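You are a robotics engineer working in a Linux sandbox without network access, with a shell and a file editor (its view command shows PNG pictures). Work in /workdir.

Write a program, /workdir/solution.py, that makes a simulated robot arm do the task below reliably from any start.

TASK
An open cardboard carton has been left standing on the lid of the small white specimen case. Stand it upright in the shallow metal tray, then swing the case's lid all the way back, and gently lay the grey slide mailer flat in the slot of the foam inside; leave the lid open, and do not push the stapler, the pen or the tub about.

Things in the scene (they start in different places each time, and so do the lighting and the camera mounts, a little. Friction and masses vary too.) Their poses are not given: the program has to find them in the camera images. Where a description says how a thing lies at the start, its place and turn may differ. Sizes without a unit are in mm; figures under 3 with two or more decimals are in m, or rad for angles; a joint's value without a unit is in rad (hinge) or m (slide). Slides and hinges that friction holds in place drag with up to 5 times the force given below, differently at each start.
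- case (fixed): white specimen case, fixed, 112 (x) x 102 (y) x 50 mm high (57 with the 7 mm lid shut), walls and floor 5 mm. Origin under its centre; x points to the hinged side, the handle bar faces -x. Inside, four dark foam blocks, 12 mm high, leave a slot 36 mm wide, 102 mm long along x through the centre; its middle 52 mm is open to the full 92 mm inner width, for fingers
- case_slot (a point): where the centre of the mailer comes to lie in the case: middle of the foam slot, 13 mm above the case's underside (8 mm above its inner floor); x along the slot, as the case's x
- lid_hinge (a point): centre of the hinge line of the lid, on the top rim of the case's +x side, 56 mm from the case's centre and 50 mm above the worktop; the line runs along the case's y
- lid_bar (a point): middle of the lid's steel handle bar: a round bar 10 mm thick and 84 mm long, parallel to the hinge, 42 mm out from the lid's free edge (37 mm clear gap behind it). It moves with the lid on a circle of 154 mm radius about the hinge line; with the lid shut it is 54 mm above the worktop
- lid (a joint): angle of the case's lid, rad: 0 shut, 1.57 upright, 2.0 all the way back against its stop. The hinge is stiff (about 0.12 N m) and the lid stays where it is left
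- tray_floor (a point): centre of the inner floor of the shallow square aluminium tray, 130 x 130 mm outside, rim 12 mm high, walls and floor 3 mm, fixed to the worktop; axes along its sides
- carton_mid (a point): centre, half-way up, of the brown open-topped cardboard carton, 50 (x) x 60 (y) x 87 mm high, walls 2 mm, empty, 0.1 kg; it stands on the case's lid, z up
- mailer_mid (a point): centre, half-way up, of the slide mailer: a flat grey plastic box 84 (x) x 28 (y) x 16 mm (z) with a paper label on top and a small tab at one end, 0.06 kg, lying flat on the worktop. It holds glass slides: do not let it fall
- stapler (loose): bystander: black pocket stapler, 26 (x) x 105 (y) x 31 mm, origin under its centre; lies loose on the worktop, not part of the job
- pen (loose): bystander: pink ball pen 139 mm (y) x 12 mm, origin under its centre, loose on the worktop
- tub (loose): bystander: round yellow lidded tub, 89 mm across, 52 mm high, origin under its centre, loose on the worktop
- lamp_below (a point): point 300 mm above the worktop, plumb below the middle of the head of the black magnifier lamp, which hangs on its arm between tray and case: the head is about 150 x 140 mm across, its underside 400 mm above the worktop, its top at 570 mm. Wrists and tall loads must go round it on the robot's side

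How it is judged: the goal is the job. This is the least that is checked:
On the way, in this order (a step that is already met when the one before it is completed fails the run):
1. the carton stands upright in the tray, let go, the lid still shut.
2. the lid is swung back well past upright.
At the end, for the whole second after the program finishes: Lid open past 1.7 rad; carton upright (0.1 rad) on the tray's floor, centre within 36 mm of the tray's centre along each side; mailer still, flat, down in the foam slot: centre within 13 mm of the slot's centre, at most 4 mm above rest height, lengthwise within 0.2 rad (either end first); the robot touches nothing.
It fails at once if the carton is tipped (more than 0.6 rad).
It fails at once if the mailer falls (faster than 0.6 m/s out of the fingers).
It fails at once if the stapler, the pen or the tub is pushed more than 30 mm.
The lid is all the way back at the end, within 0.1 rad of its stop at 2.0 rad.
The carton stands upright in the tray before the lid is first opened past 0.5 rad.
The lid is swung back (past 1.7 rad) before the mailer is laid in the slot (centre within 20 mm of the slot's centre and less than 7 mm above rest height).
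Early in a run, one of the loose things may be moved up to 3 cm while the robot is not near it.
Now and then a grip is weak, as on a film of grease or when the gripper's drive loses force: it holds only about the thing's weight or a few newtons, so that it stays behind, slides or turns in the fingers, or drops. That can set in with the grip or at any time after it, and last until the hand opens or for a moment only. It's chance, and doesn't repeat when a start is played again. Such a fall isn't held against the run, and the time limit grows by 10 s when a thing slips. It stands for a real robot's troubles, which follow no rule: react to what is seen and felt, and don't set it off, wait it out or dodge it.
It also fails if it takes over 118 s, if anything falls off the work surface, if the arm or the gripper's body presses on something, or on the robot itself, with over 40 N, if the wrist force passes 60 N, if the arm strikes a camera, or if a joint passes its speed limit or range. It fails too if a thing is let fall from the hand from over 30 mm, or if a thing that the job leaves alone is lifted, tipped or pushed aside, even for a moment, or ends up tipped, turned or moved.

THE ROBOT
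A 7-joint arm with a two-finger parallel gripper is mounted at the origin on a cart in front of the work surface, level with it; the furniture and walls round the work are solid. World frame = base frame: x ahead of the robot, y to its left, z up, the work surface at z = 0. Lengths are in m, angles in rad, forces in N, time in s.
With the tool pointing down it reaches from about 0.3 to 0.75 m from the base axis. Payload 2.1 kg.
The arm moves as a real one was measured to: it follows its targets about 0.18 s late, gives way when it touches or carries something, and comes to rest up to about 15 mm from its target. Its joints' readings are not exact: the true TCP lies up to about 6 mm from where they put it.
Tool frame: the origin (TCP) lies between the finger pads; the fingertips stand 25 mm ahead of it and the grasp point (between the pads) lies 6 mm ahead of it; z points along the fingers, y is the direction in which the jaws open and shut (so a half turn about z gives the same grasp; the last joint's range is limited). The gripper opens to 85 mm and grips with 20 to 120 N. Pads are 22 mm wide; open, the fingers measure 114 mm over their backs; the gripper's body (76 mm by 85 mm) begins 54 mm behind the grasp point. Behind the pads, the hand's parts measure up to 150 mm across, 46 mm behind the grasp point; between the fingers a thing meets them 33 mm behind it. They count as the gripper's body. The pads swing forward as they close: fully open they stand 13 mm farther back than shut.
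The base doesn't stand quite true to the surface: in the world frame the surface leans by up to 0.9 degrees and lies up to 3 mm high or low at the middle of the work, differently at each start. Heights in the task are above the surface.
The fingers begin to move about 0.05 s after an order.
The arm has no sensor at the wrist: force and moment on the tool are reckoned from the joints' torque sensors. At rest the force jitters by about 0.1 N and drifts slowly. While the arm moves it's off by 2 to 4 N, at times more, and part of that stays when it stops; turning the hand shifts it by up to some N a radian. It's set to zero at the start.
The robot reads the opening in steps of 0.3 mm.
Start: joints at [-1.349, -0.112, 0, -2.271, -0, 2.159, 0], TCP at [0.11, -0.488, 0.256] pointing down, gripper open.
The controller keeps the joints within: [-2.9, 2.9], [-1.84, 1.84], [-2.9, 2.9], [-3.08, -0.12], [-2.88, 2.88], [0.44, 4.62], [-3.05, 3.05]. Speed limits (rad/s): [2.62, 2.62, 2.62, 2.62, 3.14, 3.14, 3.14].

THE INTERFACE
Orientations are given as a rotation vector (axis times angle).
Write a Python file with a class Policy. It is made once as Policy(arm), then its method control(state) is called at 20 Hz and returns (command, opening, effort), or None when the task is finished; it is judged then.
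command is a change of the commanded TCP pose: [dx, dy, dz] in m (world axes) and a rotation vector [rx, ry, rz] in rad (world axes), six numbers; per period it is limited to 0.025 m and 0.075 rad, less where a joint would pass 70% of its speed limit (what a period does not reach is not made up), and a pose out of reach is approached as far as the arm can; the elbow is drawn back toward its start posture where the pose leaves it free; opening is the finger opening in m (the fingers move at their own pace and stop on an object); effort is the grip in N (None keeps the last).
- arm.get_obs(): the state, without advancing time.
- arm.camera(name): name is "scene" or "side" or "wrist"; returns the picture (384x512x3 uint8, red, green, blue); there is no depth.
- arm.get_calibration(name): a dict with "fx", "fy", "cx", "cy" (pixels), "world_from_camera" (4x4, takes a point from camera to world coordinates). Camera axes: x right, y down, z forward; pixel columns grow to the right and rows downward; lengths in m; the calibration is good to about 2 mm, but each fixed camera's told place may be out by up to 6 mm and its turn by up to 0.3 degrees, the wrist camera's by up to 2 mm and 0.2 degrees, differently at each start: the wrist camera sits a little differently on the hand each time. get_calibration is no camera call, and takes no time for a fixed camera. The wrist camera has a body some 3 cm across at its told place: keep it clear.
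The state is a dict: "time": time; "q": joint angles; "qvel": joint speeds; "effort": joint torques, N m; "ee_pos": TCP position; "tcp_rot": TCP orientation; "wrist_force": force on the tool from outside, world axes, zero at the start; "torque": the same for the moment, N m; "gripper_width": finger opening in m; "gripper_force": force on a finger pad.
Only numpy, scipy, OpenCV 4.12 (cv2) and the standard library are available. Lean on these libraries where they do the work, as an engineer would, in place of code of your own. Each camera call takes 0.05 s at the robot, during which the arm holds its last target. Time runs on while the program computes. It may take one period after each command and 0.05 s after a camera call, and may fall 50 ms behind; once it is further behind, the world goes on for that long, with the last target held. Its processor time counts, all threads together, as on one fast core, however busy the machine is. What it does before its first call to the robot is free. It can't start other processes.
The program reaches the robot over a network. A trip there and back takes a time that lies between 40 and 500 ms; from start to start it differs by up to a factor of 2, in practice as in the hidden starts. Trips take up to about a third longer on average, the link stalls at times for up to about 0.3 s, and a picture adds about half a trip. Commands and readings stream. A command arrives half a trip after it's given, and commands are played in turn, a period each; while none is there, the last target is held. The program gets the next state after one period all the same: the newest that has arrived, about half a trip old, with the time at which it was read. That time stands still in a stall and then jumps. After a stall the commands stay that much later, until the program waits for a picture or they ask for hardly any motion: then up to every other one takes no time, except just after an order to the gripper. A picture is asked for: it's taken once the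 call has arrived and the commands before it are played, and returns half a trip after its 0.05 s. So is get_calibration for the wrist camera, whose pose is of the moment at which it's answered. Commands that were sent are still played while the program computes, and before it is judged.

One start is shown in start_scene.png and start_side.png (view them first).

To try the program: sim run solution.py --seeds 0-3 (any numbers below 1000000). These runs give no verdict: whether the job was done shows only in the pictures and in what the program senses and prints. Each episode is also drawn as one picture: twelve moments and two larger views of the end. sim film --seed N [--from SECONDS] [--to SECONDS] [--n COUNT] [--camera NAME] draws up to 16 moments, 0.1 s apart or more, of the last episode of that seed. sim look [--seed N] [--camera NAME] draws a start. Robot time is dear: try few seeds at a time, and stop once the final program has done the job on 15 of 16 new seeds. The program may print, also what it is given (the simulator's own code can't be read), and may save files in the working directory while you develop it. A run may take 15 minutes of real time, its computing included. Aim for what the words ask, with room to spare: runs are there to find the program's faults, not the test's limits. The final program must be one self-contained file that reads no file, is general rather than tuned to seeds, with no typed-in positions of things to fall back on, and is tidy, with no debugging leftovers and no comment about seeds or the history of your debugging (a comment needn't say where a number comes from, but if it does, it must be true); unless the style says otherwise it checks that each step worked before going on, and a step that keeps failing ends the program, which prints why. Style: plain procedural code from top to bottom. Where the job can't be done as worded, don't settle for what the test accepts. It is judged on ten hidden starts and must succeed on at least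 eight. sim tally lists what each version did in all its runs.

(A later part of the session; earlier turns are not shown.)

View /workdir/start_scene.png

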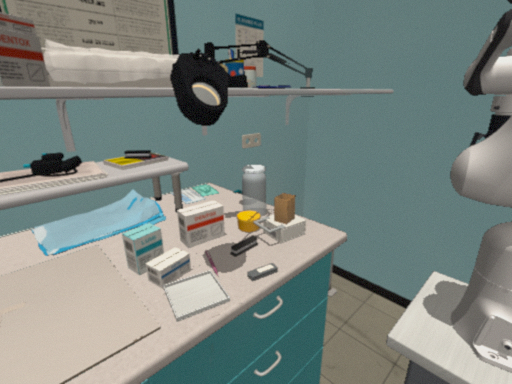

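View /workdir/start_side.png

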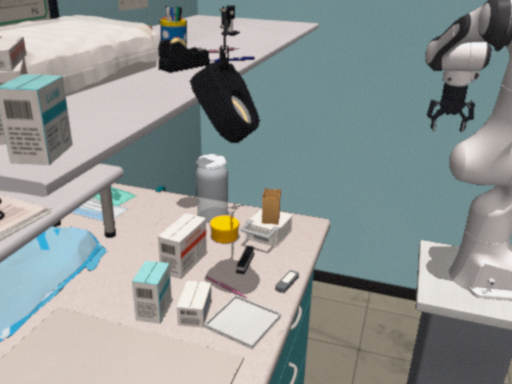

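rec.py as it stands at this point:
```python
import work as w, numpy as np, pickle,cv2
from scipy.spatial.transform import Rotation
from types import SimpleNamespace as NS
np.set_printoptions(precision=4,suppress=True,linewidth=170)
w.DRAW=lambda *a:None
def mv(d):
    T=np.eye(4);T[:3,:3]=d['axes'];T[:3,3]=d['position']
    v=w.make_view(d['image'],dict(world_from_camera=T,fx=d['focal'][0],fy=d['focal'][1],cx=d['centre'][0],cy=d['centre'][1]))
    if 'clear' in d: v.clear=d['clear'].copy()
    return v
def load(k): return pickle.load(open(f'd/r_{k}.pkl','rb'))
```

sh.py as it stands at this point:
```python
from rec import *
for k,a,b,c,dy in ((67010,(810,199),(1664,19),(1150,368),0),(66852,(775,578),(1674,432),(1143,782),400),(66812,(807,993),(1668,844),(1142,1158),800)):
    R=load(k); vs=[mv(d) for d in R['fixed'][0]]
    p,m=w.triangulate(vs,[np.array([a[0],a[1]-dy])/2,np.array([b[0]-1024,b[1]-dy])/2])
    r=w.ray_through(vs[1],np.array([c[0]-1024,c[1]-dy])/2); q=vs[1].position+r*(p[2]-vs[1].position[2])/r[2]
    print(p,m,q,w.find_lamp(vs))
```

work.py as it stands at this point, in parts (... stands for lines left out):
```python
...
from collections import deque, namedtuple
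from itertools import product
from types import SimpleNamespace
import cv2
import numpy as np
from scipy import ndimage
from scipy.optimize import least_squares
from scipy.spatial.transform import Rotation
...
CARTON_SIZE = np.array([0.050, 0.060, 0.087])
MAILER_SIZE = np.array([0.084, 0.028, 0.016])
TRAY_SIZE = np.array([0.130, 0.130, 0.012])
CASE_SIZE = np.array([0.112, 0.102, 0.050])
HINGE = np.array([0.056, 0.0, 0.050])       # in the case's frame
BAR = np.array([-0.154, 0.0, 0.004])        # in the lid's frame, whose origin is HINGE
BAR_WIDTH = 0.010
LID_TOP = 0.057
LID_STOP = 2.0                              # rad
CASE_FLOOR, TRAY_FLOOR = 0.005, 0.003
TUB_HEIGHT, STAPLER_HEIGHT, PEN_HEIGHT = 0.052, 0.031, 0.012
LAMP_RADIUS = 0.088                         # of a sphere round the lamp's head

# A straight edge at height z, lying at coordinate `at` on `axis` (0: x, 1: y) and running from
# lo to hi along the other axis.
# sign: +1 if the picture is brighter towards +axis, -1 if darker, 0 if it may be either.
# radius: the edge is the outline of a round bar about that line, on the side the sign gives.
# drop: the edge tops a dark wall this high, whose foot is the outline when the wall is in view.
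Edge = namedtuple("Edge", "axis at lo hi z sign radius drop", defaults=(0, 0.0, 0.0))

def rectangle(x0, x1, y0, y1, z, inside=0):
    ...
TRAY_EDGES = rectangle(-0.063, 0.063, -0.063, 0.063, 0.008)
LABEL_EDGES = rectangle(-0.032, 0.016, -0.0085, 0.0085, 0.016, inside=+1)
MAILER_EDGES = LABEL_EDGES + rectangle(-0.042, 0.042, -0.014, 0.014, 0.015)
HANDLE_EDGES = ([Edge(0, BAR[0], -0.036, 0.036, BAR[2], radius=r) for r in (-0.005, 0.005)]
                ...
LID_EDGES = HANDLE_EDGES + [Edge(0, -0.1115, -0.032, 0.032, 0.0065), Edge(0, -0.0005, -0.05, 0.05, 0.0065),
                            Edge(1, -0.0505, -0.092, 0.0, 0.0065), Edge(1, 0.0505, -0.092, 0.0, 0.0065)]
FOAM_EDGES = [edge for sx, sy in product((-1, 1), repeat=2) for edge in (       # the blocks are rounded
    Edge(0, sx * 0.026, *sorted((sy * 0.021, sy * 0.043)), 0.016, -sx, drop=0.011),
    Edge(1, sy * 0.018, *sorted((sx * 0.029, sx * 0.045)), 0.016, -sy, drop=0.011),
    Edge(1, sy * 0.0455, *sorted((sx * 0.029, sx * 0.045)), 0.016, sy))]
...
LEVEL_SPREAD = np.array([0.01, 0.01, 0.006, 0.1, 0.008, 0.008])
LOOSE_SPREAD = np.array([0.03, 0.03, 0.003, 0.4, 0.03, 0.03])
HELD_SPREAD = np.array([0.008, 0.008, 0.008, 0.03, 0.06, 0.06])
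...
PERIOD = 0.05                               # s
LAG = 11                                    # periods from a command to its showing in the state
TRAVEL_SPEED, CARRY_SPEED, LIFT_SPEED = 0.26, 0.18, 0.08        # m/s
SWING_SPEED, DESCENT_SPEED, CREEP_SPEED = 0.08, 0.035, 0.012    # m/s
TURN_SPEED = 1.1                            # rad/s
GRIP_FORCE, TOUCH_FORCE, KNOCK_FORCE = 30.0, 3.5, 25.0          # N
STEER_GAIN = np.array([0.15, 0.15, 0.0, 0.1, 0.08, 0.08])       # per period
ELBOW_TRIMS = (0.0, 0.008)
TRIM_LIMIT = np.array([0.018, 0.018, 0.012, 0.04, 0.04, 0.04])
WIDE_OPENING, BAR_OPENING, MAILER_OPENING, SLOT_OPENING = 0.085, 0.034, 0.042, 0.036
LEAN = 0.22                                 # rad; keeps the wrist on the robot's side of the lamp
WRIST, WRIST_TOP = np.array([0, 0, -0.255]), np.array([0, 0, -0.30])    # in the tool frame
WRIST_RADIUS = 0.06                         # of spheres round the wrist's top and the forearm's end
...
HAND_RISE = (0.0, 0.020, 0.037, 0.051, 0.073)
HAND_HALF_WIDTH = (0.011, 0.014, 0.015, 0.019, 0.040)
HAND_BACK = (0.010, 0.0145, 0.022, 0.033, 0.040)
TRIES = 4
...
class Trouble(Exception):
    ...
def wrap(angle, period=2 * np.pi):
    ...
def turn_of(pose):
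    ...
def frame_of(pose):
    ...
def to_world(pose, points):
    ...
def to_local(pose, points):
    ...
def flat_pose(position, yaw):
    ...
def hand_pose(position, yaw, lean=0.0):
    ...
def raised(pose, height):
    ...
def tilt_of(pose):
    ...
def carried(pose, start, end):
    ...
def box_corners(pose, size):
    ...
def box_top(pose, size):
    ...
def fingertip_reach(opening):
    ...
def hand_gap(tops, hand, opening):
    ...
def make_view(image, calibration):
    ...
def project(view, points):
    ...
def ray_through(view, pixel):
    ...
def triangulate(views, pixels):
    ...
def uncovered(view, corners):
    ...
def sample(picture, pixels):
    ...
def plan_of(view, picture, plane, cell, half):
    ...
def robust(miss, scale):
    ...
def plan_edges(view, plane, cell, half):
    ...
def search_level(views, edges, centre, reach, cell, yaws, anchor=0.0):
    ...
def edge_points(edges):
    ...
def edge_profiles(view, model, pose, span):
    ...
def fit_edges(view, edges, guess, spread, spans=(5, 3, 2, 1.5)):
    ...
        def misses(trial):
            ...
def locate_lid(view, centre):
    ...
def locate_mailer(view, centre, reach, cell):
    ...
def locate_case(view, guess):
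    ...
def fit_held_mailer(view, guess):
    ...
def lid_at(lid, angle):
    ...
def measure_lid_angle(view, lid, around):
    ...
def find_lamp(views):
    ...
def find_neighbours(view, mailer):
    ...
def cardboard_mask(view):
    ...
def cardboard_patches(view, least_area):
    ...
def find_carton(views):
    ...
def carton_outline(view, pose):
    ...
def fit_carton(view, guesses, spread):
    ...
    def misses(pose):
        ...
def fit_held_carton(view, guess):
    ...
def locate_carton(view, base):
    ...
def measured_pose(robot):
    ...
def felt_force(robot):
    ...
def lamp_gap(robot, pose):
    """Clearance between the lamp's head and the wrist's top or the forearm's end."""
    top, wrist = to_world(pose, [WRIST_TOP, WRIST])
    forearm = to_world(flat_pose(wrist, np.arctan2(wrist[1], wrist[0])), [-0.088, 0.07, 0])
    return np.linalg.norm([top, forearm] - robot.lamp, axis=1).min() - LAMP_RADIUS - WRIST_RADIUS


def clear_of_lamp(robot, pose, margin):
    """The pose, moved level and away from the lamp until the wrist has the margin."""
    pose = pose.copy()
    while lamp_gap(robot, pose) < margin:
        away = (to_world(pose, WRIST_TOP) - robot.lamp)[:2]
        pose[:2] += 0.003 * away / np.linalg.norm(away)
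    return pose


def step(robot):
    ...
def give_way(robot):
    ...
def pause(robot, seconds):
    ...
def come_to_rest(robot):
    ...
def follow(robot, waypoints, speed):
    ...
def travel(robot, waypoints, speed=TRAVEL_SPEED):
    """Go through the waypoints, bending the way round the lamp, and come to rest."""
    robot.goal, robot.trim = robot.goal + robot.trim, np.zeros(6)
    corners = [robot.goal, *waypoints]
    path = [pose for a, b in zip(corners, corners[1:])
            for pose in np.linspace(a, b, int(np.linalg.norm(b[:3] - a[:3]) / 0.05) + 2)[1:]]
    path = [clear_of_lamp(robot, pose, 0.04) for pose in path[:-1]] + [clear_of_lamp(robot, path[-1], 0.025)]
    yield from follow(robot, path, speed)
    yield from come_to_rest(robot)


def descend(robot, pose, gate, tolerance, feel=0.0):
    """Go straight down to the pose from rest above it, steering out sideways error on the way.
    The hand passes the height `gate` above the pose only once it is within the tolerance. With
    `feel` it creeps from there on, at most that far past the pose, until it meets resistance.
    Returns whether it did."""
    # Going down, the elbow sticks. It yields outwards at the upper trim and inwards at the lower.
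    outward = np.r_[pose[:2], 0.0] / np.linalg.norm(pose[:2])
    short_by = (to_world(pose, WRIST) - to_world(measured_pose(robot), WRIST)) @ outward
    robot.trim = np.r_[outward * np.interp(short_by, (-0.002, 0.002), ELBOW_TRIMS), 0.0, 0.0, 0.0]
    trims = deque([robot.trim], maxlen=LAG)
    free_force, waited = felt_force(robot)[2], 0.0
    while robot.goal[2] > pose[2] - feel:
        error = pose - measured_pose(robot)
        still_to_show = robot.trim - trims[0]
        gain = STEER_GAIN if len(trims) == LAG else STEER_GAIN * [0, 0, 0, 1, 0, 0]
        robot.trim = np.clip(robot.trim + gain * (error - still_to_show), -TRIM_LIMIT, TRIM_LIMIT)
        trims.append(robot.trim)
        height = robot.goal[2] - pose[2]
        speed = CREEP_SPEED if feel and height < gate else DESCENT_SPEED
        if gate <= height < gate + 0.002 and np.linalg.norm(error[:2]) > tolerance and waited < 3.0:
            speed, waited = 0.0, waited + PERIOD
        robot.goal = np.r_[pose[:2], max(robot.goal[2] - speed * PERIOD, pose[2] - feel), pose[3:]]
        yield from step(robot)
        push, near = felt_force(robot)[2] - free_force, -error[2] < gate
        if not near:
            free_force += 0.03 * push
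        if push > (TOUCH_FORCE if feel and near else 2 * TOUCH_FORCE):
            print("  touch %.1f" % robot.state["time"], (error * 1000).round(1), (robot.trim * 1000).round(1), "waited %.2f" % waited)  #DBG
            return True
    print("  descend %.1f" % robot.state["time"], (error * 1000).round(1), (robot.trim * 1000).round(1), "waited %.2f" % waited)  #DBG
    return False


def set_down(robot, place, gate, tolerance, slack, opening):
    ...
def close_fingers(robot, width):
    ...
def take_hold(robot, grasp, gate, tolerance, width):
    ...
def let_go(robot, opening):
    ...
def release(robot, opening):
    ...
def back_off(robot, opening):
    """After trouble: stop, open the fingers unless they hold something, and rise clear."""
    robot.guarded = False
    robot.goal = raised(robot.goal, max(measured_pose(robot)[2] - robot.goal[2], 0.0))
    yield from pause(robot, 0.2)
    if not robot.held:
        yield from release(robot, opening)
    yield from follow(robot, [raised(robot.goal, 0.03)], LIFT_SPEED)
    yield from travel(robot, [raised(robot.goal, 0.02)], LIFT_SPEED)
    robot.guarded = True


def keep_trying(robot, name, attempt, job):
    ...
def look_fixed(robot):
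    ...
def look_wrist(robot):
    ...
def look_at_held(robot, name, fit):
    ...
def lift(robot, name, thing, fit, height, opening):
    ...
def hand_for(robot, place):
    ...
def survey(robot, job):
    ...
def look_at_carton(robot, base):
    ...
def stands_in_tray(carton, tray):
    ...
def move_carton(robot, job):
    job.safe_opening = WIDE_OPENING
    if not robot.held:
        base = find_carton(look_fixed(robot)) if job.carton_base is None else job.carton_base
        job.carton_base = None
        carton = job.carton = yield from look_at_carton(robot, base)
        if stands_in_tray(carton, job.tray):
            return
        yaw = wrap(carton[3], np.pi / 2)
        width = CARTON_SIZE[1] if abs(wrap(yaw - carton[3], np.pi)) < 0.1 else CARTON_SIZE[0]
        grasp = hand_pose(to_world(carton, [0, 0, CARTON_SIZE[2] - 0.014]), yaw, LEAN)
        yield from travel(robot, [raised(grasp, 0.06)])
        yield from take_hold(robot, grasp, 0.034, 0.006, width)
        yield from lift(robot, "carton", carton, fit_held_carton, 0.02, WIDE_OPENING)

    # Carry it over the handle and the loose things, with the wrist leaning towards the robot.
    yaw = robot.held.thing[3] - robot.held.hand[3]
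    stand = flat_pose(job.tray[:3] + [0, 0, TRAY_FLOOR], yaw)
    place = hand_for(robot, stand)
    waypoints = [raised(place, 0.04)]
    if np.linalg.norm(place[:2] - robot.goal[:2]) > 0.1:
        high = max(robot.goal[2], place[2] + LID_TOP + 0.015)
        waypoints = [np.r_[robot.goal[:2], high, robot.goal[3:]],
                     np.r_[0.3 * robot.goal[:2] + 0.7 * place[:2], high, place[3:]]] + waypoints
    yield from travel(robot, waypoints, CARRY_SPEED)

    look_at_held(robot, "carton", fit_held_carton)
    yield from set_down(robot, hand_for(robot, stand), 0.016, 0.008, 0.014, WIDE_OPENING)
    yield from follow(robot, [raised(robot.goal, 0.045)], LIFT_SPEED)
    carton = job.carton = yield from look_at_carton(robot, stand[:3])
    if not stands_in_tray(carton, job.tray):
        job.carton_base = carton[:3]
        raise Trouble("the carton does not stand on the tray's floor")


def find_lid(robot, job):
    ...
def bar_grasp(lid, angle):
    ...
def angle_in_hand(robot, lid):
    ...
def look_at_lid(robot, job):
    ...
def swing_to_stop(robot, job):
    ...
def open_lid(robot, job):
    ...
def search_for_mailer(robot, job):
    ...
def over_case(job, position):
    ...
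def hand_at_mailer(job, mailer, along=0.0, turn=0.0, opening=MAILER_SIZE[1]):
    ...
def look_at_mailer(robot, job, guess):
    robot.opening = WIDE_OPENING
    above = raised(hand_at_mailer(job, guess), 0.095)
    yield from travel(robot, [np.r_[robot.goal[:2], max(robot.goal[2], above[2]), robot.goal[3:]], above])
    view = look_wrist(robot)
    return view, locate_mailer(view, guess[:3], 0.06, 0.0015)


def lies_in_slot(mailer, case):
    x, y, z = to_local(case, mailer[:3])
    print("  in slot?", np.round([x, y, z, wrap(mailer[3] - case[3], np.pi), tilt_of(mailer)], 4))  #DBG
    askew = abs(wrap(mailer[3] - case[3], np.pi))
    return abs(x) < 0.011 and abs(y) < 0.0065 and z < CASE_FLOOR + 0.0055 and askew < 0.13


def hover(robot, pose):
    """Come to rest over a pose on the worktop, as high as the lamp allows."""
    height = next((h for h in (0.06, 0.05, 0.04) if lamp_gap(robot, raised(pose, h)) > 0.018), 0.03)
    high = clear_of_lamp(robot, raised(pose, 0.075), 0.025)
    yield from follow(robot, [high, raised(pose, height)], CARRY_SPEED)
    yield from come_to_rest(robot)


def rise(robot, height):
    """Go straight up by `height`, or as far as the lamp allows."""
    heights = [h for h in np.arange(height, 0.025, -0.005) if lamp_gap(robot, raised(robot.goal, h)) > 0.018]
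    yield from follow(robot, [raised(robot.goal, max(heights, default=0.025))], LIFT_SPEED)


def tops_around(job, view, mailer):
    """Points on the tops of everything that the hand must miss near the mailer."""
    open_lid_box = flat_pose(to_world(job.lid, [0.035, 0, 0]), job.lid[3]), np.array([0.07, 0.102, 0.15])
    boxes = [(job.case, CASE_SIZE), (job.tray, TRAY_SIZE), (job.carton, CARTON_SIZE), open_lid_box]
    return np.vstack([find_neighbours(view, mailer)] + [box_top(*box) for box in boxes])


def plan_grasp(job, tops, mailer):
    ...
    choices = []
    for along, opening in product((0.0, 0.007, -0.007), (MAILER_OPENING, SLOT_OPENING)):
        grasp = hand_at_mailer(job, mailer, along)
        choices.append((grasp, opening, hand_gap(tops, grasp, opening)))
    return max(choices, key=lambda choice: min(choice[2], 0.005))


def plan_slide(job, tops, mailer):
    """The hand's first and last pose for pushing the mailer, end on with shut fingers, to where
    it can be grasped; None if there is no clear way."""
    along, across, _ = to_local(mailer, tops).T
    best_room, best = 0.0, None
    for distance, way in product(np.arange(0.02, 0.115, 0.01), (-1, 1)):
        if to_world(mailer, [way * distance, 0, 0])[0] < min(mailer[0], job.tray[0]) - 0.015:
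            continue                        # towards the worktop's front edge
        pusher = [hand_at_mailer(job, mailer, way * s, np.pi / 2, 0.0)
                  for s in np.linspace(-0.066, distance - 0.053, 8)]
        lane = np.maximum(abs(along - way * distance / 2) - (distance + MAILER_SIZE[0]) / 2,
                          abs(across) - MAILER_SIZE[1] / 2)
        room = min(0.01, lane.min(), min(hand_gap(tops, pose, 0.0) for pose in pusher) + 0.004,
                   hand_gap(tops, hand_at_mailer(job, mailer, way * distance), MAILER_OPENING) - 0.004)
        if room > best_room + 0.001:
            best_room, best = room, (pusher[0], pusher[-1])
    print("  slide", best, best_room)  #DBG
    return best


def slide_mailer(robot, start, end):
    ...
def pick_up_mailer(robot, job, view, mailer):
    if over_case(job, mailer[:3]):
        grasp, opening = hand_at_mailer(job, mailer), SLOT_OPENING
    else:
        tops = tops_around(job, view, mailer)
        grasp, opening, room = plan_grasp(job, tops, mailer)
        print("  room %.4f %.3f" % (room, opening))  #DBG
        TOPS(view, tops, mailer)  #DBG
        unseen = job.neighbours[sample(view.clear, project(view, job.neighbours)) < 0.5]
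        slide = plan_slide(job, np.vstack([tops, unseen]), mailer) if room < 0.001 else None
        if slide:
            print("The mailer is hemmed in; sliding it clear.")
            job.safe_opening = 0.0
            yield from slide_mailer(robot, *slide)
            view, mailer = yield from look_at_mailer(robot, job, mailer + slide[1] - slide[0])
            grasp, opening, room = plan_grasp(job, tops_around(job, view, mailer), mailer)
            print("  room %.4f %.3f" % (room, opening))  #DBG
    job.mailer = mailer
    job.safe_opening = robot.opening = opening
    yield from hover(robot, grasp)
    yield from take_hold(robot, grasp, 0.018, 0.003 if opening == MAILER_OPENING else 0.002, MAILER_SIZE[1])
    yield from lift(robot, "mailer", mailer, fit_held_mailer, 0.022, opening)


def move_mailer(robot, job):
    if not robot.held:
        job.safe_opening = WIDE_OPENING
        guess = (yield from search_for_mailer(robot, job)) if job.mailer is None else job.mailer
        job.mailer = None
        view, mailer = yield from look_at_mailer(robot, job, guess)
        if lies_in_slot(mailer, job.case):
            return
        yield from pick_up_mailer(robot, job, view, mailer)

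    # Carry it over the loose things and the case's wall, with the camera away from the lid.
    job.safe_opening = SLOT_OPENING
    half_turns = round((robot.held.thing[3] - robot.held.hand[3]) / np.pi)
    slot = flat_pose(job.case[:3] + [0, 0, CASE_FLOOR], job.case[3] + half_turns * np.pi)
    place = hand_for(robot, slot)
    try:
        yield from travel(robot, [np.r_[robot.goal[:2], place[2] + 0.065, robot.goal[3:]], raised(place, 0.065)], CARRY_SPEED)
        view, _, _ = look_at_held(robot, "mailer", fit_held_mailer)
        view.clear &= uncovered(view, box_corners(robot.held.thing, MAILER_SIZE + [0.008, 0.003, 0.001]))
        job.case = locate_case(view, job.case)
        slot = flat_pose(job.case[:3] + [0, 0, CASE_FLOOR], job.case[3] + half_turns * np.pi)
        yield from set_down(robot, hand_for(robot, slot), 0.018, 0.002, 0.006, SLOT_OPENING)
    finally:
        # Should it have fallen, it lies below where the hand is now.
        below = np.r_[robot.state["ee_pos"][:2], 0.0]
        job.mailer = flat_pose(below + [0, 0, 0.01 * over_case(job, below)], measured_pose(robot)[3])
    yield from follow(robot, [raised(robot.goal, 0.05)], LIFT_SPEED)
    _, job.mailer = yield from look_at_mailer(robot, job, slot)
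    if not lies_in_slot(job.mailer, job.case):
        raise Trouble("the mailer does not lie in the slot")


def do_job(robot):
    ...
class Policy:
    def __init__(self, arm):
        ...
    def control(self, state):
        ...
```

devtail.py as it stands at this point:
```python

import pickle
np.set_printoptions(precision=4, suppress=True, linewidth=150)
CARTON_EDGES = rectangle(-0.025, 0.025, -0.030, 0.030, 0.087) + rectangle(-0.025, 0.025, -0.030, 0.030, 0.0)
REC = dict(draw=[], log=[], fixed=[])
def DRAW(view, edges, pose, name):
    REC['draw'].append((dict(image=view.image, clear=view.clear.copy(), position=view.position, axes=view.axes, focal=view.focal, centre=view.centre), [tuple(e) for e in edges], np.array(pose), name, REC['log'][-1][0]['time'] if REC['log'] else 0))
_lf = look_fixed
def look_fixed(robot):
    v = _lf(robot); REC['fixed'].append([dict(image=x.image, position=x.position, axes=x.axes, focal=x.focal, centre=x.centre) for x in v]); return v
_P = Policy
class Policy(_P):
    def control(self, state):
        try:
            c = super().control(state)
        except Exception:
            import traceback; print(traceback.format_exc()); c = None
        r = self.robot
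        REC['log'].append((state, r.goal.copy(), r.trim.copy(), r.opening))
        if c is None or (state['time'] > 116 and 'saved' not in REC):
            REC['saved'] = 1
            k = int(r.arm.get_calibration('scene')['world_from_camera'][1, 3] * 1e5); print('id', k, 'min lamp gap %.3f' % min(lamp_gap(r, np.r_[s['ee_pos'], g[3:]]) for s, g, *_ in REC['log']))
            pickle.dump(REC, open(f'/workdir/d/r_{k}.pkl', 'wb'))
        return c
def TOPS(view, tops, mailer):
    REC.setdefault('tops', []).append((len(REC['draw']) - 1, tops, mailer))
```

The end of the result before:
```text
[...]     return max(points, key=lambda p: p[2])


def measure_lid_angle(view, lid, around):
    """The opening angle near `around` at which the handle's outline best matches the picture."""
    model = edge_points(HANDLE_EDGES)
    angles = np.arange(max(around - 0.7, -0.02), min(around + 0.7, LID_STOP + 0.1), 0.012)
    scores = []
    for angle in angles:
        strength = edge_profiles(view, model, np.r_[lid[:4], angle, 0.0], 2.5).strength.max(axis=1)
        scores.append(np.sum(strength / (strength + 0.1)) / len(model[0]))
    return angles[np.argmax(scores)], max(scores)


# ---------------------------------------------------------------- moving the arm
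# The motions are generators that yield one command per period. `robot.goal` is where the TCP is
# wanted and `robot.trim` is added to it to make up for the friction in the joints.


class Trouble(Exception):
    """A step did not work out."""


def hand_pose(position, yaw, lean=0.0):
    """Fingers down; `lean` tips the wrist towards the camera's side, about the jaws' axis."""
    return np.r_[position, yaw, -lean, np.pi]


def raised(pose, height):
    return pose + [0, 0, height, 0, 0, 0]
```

```bash
cd /workdir && cat > sh.py <<'E'
from rec import *
import glob
R=load(67010); v=mv(R['fixed'][0][0])
for col in (150,250):
  for row in range(84,102):
    r=w.ray_through(v,np.array([col,row])); q=v.position+r*(0.695-v.position[0])/r[0]
    print(col,row,q,v.image[row,col])
for f in sorted(glob.glob('d/r_*.pkl')):
    R=pickle.load(open(f,'rb')); m=[d[2] for d in R['draw'] if d[3]=='mailer']
    lamp=w.find_lamp([mv(d) for d in R['fixed'][0]])
    print(f,m[0][:4] if m else None,lamp)
E
python3 sh.py; sed -n 1,30p ortho.py; cat probe0.py
```

```text
150 84 [0.695  0.3907 0.5033] [133 121 107]
150 85 [0.695  0.3909 0.5011] [131 121 105]
150 86 [0.695  0.3912 0.4989] [130 118 103]
150 87 [0.695  0.3914 0.4966] [140 130 117]
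150 88 [0.695  0.3916 0.4944] [161 158 139]
150 89 [0.695  0.3918 0.4921] [172 167 153]
150 90 [0.695  0.3921 0.4898] [148 140 130]
150 91 [0.695  0.3923 0.4876] [135 128 118]
150 92 [0.695  0.3925 0.4853] [129 122 109]
150 93 [0.695  0.3927 0.483 ] [128 119 110]
150 94 [0.695  0.393  0.4807] [129 118 111]
150 95 [0.695  0.3932 0.4785] [123 115 105]
150 96 [0.695  0.3934 0.4762] [108 102  91]
150 97 [0.695  0.3937 0.4739] [100 101  93]
150 98 [0.695  0.3939 0.4716] [105 121 112]
150 99 [0.695  0.3941 0.4693] [110 132 121]
150 100 [0.695  0.3943 0.467 ] [109 130 123]
150 101 [0.695  0.3946 0.4647] [113 133 124]
250 84 [0.695  0.0791 0.5174] [32 31 31]
250 85 [0.695  0.079  0.5145] [31 32 30]
250 86 [0.695  0.079  0.5117] [33 34 32]
250 87 [0.695  0.0789 0.5088] [32 36 32]
250 88 [0.695  0.0789 0.5059] [26 27 25]
250 89 [0.695  0.0788 0.503 ] [37 40 39]
250 90 [0.695  0.0788 0.5001] [33 32 26]
250 91 [0.695  0.0787 0.4972] [ 98 100  92]
250 92 [0.695  0.0787 0.4942] [168 166 153]
250 93 [0.695  0.0786 0.4913] [153 146 135]
250 94 [0.695  0.0786 0.4884] [135 126 114]
250 95 [0.695  0.0785 0.4854] [132 121 114]
250 96 [0.695  0.0785 0.4825] [123 118 109]
250 97 [0.695  0.0784 0.4795] [117 111 103]
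250 98 [0.695  0.0784 0.4766] [104  97  92]
250 99 [0.695  0.0783 0.4736] [110 104  97]
250 100 [0.695  0.0783 0.4706] [123 125 116]
250 101 [0.695  0.0782 0.4677] [110 127 116]
d/r_64493.pkl [ 0.5366  0.2173 -0.0017  4.9686] [0.6426 0.2596 0.487 ]
d/r_64622.pkl [0.5233 0.1561 0.0022 4.6905] [0.6294 0.2576 0.4904]
d/r_65121.pkl [0.5365 0.11   0.0042 4.8474] [0.6224 0.2546 0.4915]
d/r_65943.pkl [ 0.5471  0.17   -0.      4.829 ] [0.6291 0.2718 0.4933]
d/r_66617.pkl [0.6439 0.1561 0.0035 2.5112] [0.6207 0.2626 0.4947]
d/r_66812.pkl [0.5042 0.2    0.0021 1.6983] [0.6266 0.2706 0.4909]
d/r_66852.pkl [0.5135 0.1003 0.004  0.747 ] [0.6251 0.2661 0.4921]
d/r_66860.pkl [0.5102 0.0745 0.0032 0.0296] [0.6338 0.2652 0.4935]
d/r_66881.pkl [ 0.5589  0.0739 -0.0024  1.6147] [0.6278 0.2654 0.4904]
d/r_67010.pkl [0.6338 0.0419 0.001  1.4784] [0.6217 0.2716 0.4979]
d/r_67181.pkl [0.4774 0.2343 0.0014 1.5678] [0.6174 0.2664 0.4934]
d/r_67350.pkl [0.639  0.1036 0.0039 4.5357] [0.6318 0.2741 0.4929]
d/r_67609.pkl [ 0.5311  0.1444 -0.0007  3.0354] [0.6464 0.2601 0.4909]
d/r_67666.pkl [0.618  0.1101 0.0057 5.7628] [0.6322 0.2739 0.4983]
d/r_68465.pkl [0.6364 0.1649 0.0014 1.7435] [0.6347 0.2687 0.484 ]
import numpy as np, cv2, pickle,sys
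def ortho(img,cal,z,x0=0.25,x1=0.95,y0=-0.45,y1=0.45,res=0.001):
    xs=np.arange(x1,x0,-res); ys=np.arange(y1,y0,-res)
    X,Y=np.meshgrid(xs,ys,indexing='ij')
    P=np.stack([X,Y,np.full_like(X,z)],-1)
    T=cal['world_from_camera']; C=(P-T[:3,3])@T[:3,:3]
    u=cal['fx']*C[...,0]/C[...,2]+cal['cx']; v=cal['fy']*C[...,1]/C[...,2]+cal['cy']
    o=cv2.remap(img,u.astype('f4'),v.astype('f4'),cv2.INTER_CUBIC)
    for x in np.arange(0.3,x1,0.1):
        r=int((x1-x)/res); cv2.line(o,(0,r),(12,r),(255,0,0)); cv2.putText(o,'%.1f'%x,(14,r),0,0.4,(255,0,0))
    for y in np.arange(-0.4,y1,0.1):
        c=int((y1-y)/res); cv2.line(o,(c,0),(c,12),(255,0,0)); cv2.putText(o,'%.1f'%y,(c,24),0,0.4,(255,0,0))
    return o
if __name__=='__main__':
    o=pickle.load(open(sys.argv[1],'rb'))
    cv2.imwrite('t.png',np.hstack([ortho(*o[c],0) for c in('scene','side')])[...,::-1])
import pickle
class Policy:
    def __init__(s, arm): s.arm=arm
    def control(s, st):
        a=s.arm; out={c:(a.camera(c),a.get_calibration(c)) for c in ('scene','side')}
        k=int(out['scene'][1]['world_from_camera'][1,3]*1e5); print(k)
        pickle.dump(out,open(f'/workdir/d/p0_{k}.pkl','wb'))
```

```bash
cd /workdir && python3 - <<'E'
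s=open('work.py').read()
def rep(a,b,n=1):
    global s
    assert s.count(a)==n,(a,s.count(a))
    s=s.replace(a,b)
rep("""LAMP_RADIUS = 0.088                         # of a sphere round the lamp's head
""","""LAMP_RADIUS = 0.088                         # of a sphere round the lamp's head
SHELF_EDGE = np.array([0.06, 0.0, -0.02])   # lower front edge of the lamp's shelf, from the head
""")
a=s.index("def clear_of_lamp"); b=s.index("def step(")
s=s[:a]+'''def shelf_gap(robot, pose):
    """Clearance between the wrist's top and the shelf, in front of it or under it."""
    x, _, z = robot.lamp + SHELF_EDGE - to_world(pose, WRIST_TOP)
    return max(x - 0.05, z - 0.04)


def headroom(robot, pose):
    return min(lamp_gap(robot, pose), shelf_gap(robot, pose))


def with_headroom(robot, pose, margin):
    """The pose, moved level and to the robot's side until the wrist clears shelf and lamp."""
    pose = pose.copy()
    while shelf_gap(robot, pose) < margin:
        pose[0] -= 0.003
    while lamp_gap(robot, pose) < margin:
        away = np.minimum((to_world(pose, WRIST_TOP) - robot.lamp)[:2], [-0.02, np.inf])
        pose[:2] += 0.003 * away / np.linalg.norm(away)
    return pose


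'''+s[b:]
s=s.replace("clear_of_lamp","with_headroom")
rep("bending the way round the lamp, and","bending the way round lamp and shelf, and")
a=s.index("def hover"); b=s.index("def tops_around")
s=s[:a]+s[b:]
rep('''def descend(''','''def hover(robot, pose):
    """Come to rest over a pose on the worktop, as high as the headroom allows."""
    height = next((h for h in (0.06, 0.05, 0.04) if headroom(robot, raised(pose, h)) > 0.018), 0.03)
    yield from follow(robot, [with_headroom(robot, raised(pose, 0.075), 0.025), raised(pose, height)], CARRY_SPEED)
    yield from come_to_rest(robot)


def rise(robot, height):
    """Go up by `height`, as straight as the headroom allows."""
    rungs = [with_headroom(robot, raised(robot.goal, h), 0.015) for h in np.linspace(0, height, 4)[1:]]
    yield from follow(robot, rungs, LIFT_SPEED)


def descend(''')
rep("""    yield from follow(robot, [raised(robot.goal, 0.03)], LIFT_SPEED)
    yield from travel(robot, [raised(robot.goal, 0.02)], LIFT_SPEED)
""","""    yield from rise(robot, 0.05)
    yield from come_to_rest(robot)
""")
rep("yield from follow(robot, [raised(robot.goal, 0.045)], LIFT_SPEED)","yield from rise(robot, 0.045)")
rep("yield from follow(robot, [raised(robot.goal, 0.05)], LIFT_SPEED)","yield from rise(robot, 0.05)")
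rep("""    above = raised(hand_at_mailer(job, guess), 0.095)
""","""    upright = raised(hand_at_mailer(job, guess), 0.095)
    for lean in (0.0, 0.1, 0.2, 0.3):       # tip the wrist out from under the shelf
        above = carried(upright, flat_pose(upright[:3], 0.0), np.r_[upright[:3], 0.0, -lean, 0.0])
        if shelf_gap(robot, above) > 0.025:
            break
""")
rep("""        yield from travel(robot, [np.r_[robot.goal[:2], place[2] + 0.065, robot.goal[3:]], raised(place, 0.065)], CARRY_SPEED)
""","""        yield from rise(robot, place[2] + 0.065 - robot.goal[2])
        yield from travel(robot, [raised(place, 0.065)], CARRY_SPEED)
""")
rep("def plan_slide(job, tops, mailer):","def plan_slide(robot, job, tops, mailer):")
rep("plan_slide(job, np","plan_slide(robot, job, np")
rep("""        room = min(0.01, lane.min(), min(hand_gap(tops, pose, 0.0) for pose in pusher) + 0.004,
                   hand_gap(tops, hand_at_mailer(job, mailer, way * distance), MAILER_OPENING) - 0.004)
""","""        grasp = hand_at_mailer(job, mailer, way * distance)
        room = min(0.01, lane.min(), min(hand_gap(tops, pose, 0.0) for pose in pusher) + 0.004,
                   hand_gap(tops, grasp, MAILER_OPENING) - 0.004,
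                   min(headroom(robot, raised(pose, 0.03)) for pose in (pusher[0], grasp)))
""")
open('work.py','w').write(s)
t=open('devtail.py').read()
t=t.replace("""'min lamp gap %.3f' % min(lamp_gap(r, np.r_[s['ee_pos'], g[3:]]) for s, g, *_ in REC['log']))""",
"""'min lamp gap %.3f shelf %.3f' % tuple(min(f(r, np.r_[s['ee_pos'], Rotation.from_rotvec(s['tcp_rot']).as_euler('ZYX')]) for s, g, *_ in REC['log'][::2]) for f in (lamp_gap, shelf_gap)))""")
open('devtail.py','w').write(t)
E
cat work.py devtail.py > dev.py; sim run dev.py --seeds 15,28,29,16
```

```text
seed 15: ran (84.03 s, 1.06 s of it while the program computed)
  peaks (forces smoothed over 0.04 s; joint_speed as a share of its limit): {'wrist_N': 14.02, 'joint_speed': 0.39}
  printed:
      survey [0.6202 0.2519 0.4856] [0.529  0.0202 0.057 ] [0.5298 0.4137 0.     0.27   0.     0.    ] 0.86
      carton [ 0.5402  0.0251  0.0533  0.1953 -0.0224  0.0067] 1.00
      descend 9.2 [ -3.9  -1.  -28.2   4.4  -4.6  -6.2] [ 5.9 -1.4  0.  25.5 -7.3 -4.2] waited 0.00
      at grasp [-7.1 -1.  -2.5  0.4 -1.6 -7.2]
      grip 11.3 0.0596 33
      held [-0.0017 -0.0008  0.0012  0.0004  0.0031 -0.0008] 0.95 1
      held [-0.     -0.0001 -0.0002  0.0039 -0.0009  0.0006] 0.94 1
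      touch 21.4 [-3.3 -2.9 -2.6  3.7  2.6 -0.3] [  1.7   4.7   0.  -18.7  -6.4  14.7] waited 0.00
      carton [ 0.5366  0.4174  0.0037 -0.0063 -0.0214  0.0195] 0.93
      lid [ 0.5334 -0.0224  0.0477  4.5465  0.0172  0.0066] 0.81 0.91
      descend 32.3 [ -1.6  -1.1 -23.8  -1.2  -9.4   0.7] [  9.1   0.5   0.   -8.7 -10.7  -2.5] waited 0.00
      at grasp [-1.  -1.4 -1.3  0.5 -4.6  1. ]
      grip 34.1 0.0089 30
      swing 40.3 2.176 2.010
      lid angle 2.030 0.73, expected 2.01
      mailer [0.6757 0.1395 0.0036 4.5967 0.0001 0.0001] 0.92 1.00
      mailer [ 0.6722  0.1403  0.0017  4.5959 -0.     -0.0002] 0.92 1.00
      in slot? [-0.1273  0.11    0.004   0.0494  0.    ]
      room 0.0008 0.036
      slide (array([ 0.6645,  0.0747,  0.0297, -0.1165, -0.    ,  3.1416]), array([ 0.6695,  0.1174,  0.0297, -0.1165, -0.    ,  3.1416])) 0.01
    The mailer is hemmed in; sliding it clear.
      descend 55.9 [  0.4   0.1 -26.5   0.2 -11.3   7.9] [ 7.9  1.9  0.  17.6 -1.3 13.3] waited 0.00
      mailer [ 0.6768  0.1659  0.002   4.6384 -0.0001  0.0002] 0.91 1.00
      room 0.0140 0.042
      descend 66.8 [ -1.8  -0.9 -21.1  -2.3  -5.3   0.4] [  8.4   0.8   0.  -10.6  -5.6  -0.1] waited 0.35
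      at grasp [ 0.8  0.1 -1.8 -0.3  2.6 13.9]
      grip 68.7 0.0271 31
      held [-0.0008  0.0009 -0.0008  0.0025  0.0069  0.001 ] 1.00 1
      held [ 0.      0.0001  0.0003 -0.0002  0.0022  0.0006] 1.00 1
      case [ 0.0005  0.0018  0.0029 -0.0014 -0.0014 -0.0004] 0.97
      touch 78.8 [ 2.3  0.3  1.3 -2.2  0.3 -0.5] [ 3.8 -2.5  0.  26.2 -1.   9.6] waited 0.35
      mailer [0.5425 0.0335 0.0046 4.538  0.0003 0.0001] 0.92 1.00
      in slot? [ 0.0012 -0.0005  0.0041 -0.0071  0.    ]
    Done after 82 s.
    id 65800 min lamp gap 0.011 shelf 0.012
seed 28: ran (69.1 s, 0.88 s of it while the program computed)
  peaks (forces smoothed over 0.04 s; joint_speed as a share of its limit): {'wrist_N': 10.72, 'joint_speed': 0.32}
  printed:
      survey [0.6152 0.265  0.4911] [ 0.6048 -0.0798  0.057 ] [0.5145 0.4188 0.     1.35   0.     0.    ] 0.81
      carton [ 0.6096 -0.0794  0.0581  0.1417 -0.0132 -0.0062] 1.00
      descend 9.5 [ -4.    0.1 -23.6  -0.6  -5.9  -0.3] [  7.7  -0.7   0.   15.2 -12.7   9.2] waited 0.00
      at grasp [-6.6  0.2 -1.9 -1.9 -1.1 -5.5]
      grip 11.3 0.0596 33
      held [-0.0007 -0.0004  0.0011  0.0004 -0.0017  0.0045] 1.00 1
      held [ 0.0001 -0.0002 -0.0001 -0.0025 -0.0019  0.0002] 1.00 1
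      touch 21.1 [-2.4 -2.1 -2.3  4.6  2.9  0.2] [  2.2   5.5   0.  -20.1  -5.6  14.5] waited 0.00
      carton [ 0.5191  0.4219  0.0041 -0.0086 -0.0188  0.0075] 1.00
      lid [ 0.5907 -0.12    0.0523  4.6345  0.0033  0.0168] 0.88 0.94
      descend 32.2 [ -0.7   0.3 -26.1  -1.   -7.1   0.4] [-1.3 -1.4  0.  -9.2 -9.2 -2.5] waited 0.00
      at grasp [ 0.3  0.6 -1.7  0.7 -2.1  3.2]
      grip 34.0 0.0089 31
      swing 39.9 2.145 1.989
      lid angle 2.019 0.73, expected 1.99
      mailer [ 0.6081  0.1534  0.0068  1.5992  0.0001 -0.0008] 0.93 1.00
      mailer [ 0.6087  0.1575  0.0055  1.5946 -0.0003 -0.0003] 0.93 1.00
      in slot? [-0.2221 -0.0037  0.0032  0.1017  0.    ]
      room 0.0516 0.042
      descend 52.4 [ -2.    1.1 -21.4  -6.5   4.2   3. ] [  7.9   4.3   0.  -22.    4.    1.3] waited 0.35
      at grasp [ 0.  -0.2 -1.8 -0.5  2.1  7.9]
      grip 54.1 0.0271 30
      held [-0.0001  0.0002 -0.0011 -0.0035 -0.0042 -0.0008] 1.00 1
      held [ 0.     -0.0002 -0.0003  0.0011  0.0021 -0.0003] 1.00 1
      case [ 0.0022  0.0027  0.0029 -0.0016 -0.0039  0.0007] 0.93
      touch 63.8 [-2.6 -0.1  1.6  0.5 -3.6 -1.2] [ 3.4  0.2  0.  13.9 21.  11.6] waited 0.00
      mailer [ 0.6011 -0.0612  0.011   1.4931 -0.0011 -0.0003] 0.89 1.00
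      in slot? [-0.0007  0.0037  0.0059  0.0018  0.    ]
    Done after 67 s.
    id 66990 min lamp gap 0.009 shelf 0.025
seed 29: ran (66.6 s, 0.96 s of it while the program computed)
  peaks (forces smoothed over 0.04 s; joint_speed as a share of its limit): {'wrist_N': 13.68, 'joint_speed': 0.4}
  printed:
      survey [0.6341 0.2752 0.4884] [0.5243 0.0071 0.057 ] [0.5335 0.4033 0.     0.18   0.     0.    ] 0.82
      carton [0.5315 0.0066 0.0616 2.7249 0.0231 0.0132] 0.99
      descend 9.2 [ -4.5  -0.2 -23.7  -0.3  -6.9   0.2] [  5.6  -0.2   0.   -8.8 -10.9  -1.7] waited 0.00
      at grasp [-6.8 -0.1 -2.   1.2 -3.9  1.7]
      grip 11.1 0.0596 32
      held [-0.0007  0.0007 -0.0003  0.0151 -0.0036 -0.0008] 1.00 1
      held [-0.      0.0001 -0.0002  0.0023 -0.0011 -0.0015] 1.00 1
      touch 21.2 [-2.2 -2.   1.4  7.7  3.9 -0.9] [ 2.6  4.9  0.  -7.8 -5.  13.5] waited 0.00
      carton [ 0.5387  0.4049  0.0008  0.0041 -0.0136 -0.0102] 1.00
      lid [ 0.5196 -0.0508  0.0559  4.486  -0.0119  0.0154] 0.85 0.87
      descend 31.1 [ -0.3  -0.4 -22.8  -1.3  -9.1   1.1] [  8.3   0.4   0.   -8.4 -10.1  -1.7] waited 0.00
      at grasp [-0.1 -0.7 -1.3  0.3 -4.3  1.7]
      grip 32.9 0.0089 30
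      swing 38.5 2.133 1.991
      lid angle 2.011 0.64, expected 1.99
      mailer [ 0.5197  0.1636  0.0053  4.459  -0.0001  0.0003] 0.90 1.00
      mailer [0.5194 0.1641 0.004  4.4585 0.0001 0.    ] 0.93 1.00
      in slot? [-0.1534 -0.0484 -0.002  -0.0276  0.    ]
      room 0.0296 0.042
      descend 50.9 [ -0.3  -0.2 -21.2  -2.    2.2   2.7] [  7.2   4.7   0.  -22.1   7.5   2.5] waited 0.00
      at grasp [ 0.1 -0.2 -2.   0.2  0.2  2.9]
      grip 52.6 0.0271 31
      held [ 0.0008 -0.0005 -0.0011  0.0018 -0.0114 -0.0001] 1.00 1
      held [-0.     -0.0001 -0.0002 -0.0014 -0.0029  0.0007] 1.00 1
      case [ 0.001  -0.0032 -0.0004 -0.0008 -0.0029 -0.0009] 0.86
      touch 61.5 [ 0.9 -0.3 -0.2  1.  -2.8 -0.8] [ 1.7  0.   0.  13.5 17.8  6.6] waited 0.00
      mailer [0.5345 0.001  0.0117 4.487  0.0002 0.0001] 0.95 1.00
      in slot? [-0.0007  0.0011  0.0061  0.0017  0.    ]
    Done after 65 s.
    id 66733 min lamp gap 0.024 shelf 0.105
seed 16: ran (66.93 s, 0.99 s of it while the program computed)
  peaks (forces smoothed over 0.04 s; joint_speed as a share of its limit): {'wrist_N': 11.73, 'joint_speed': 0.35}
  printed:
      survey [0.6327 0.2683 0.4919] [ 0.5503 -0.0689  0.057 ] [0.5079 0.4057 0.     0.09   0.     0.    ] 0.90
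      carton [ 0.5537 -0.063   0.061  -0.0017 -0.0038 -0.0099] 0.99
      descend 8.6 [ -4.6   0.2 -25.8  -5.3  -3.6  -5.8] [ 5.1 -2.3  0.   1.7 -6.1 -9.5] waited 0.00
      at grasp [-6.5  1.  -2.5 -9.2 -2.5 -2.7]
      grip 10.4 0.0596 32
      held [-0.0015  0.0002  0.0014  0.009   0.0032  0.0008] 1.00 1
      held [-0.     -0.0004  0.0004 -0.0046 -0.0055 -0.0018] 1.00 1
      touch 19.6 [-2.2 -1.6 -2.9  5.2  1.7  1.7] [  3.4   6.2   0.  -13.8  -5.6  13.9] waited 0.00
      carton [ 0.5126  0.4082  0.0047 -0.014  -0.002   0.0005] 1.00
      lid [ 0.5307 -0.1025  0.0558  4.4819  0.0013  0.0082] 0.81 0.89
      descend 30.2 [ -1.2   0.1 -23.1  -1.   -8.3   0.9] [ 8.7 -0.5  0.  -8.6 -9.7 -2.8] waited 0.00
      at grasp [-1.   0.4 -1.6  0.4 -3.2  3.7]
      grip 31.9 0.0089 30
      swing 37.6 2.141 1.987
      lid angle 1.997 0.70, expected 1.99
      mailer [ 0.6157  0.1292  0.007   1.3131 -0.0001 -0.    ] 0.87 1.00
      mailer [ 0.6136  0.1285  0.0043  1.3074 -0.0006 -0.0002] 0.86 0.98
      in slot? [-0.1879  0.0279 -0.0015 -0.0329  0.    ]
      room 0.0287 0.042
      descend 50.7 [ -0.7  -0.2 -24.8  -2.1   3.5   4.6] [  8.3   3.9   0.  -22.8   7.9   4.8] waited 0.00
      at grasp [-0.1 -0.3 -2.3  0.7  0.2  2.8]
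      grip 52.5 0.0271 31
      held [ 0.0005  0.0003  0.001   0.0007  0.0083 -0.0004] 1.00 1
      held [ 0.      0.      0.     -0.002  -0.0024 -0.0006] 1.00 1
      case [ 0.0008 -0.0002  0.0014  0.     -0.0025 -0.0003] 0.85
      touch 61.6 [ 1.7 -0.3  0.6 -0.  -1.1 -0.8] [ 3.3  0.   0.  12.6 19.7  8.2] waited 0.00
      mailer [ 0.5444 -0.0482  0.0135  1.3403  0.0004 -0.0003] 0.90 1.00
      in slot? [ 0.      0.0001  0.0063 -0.      0.    ]
    Done after 65 s.
    id 64790 min lamp gap 0.020 shelf 0.032
seed 15 drawn, picture: /workdir/pics/film_63_15.png
seed 16 drawn, picture: /workdir/pics/film_63_16.png
seed 28 drawn, picture: /workdir/pics/film_63_28.png
seed 29 drawn, picture: /workdir/pics/film_63_29.png
4 run
```

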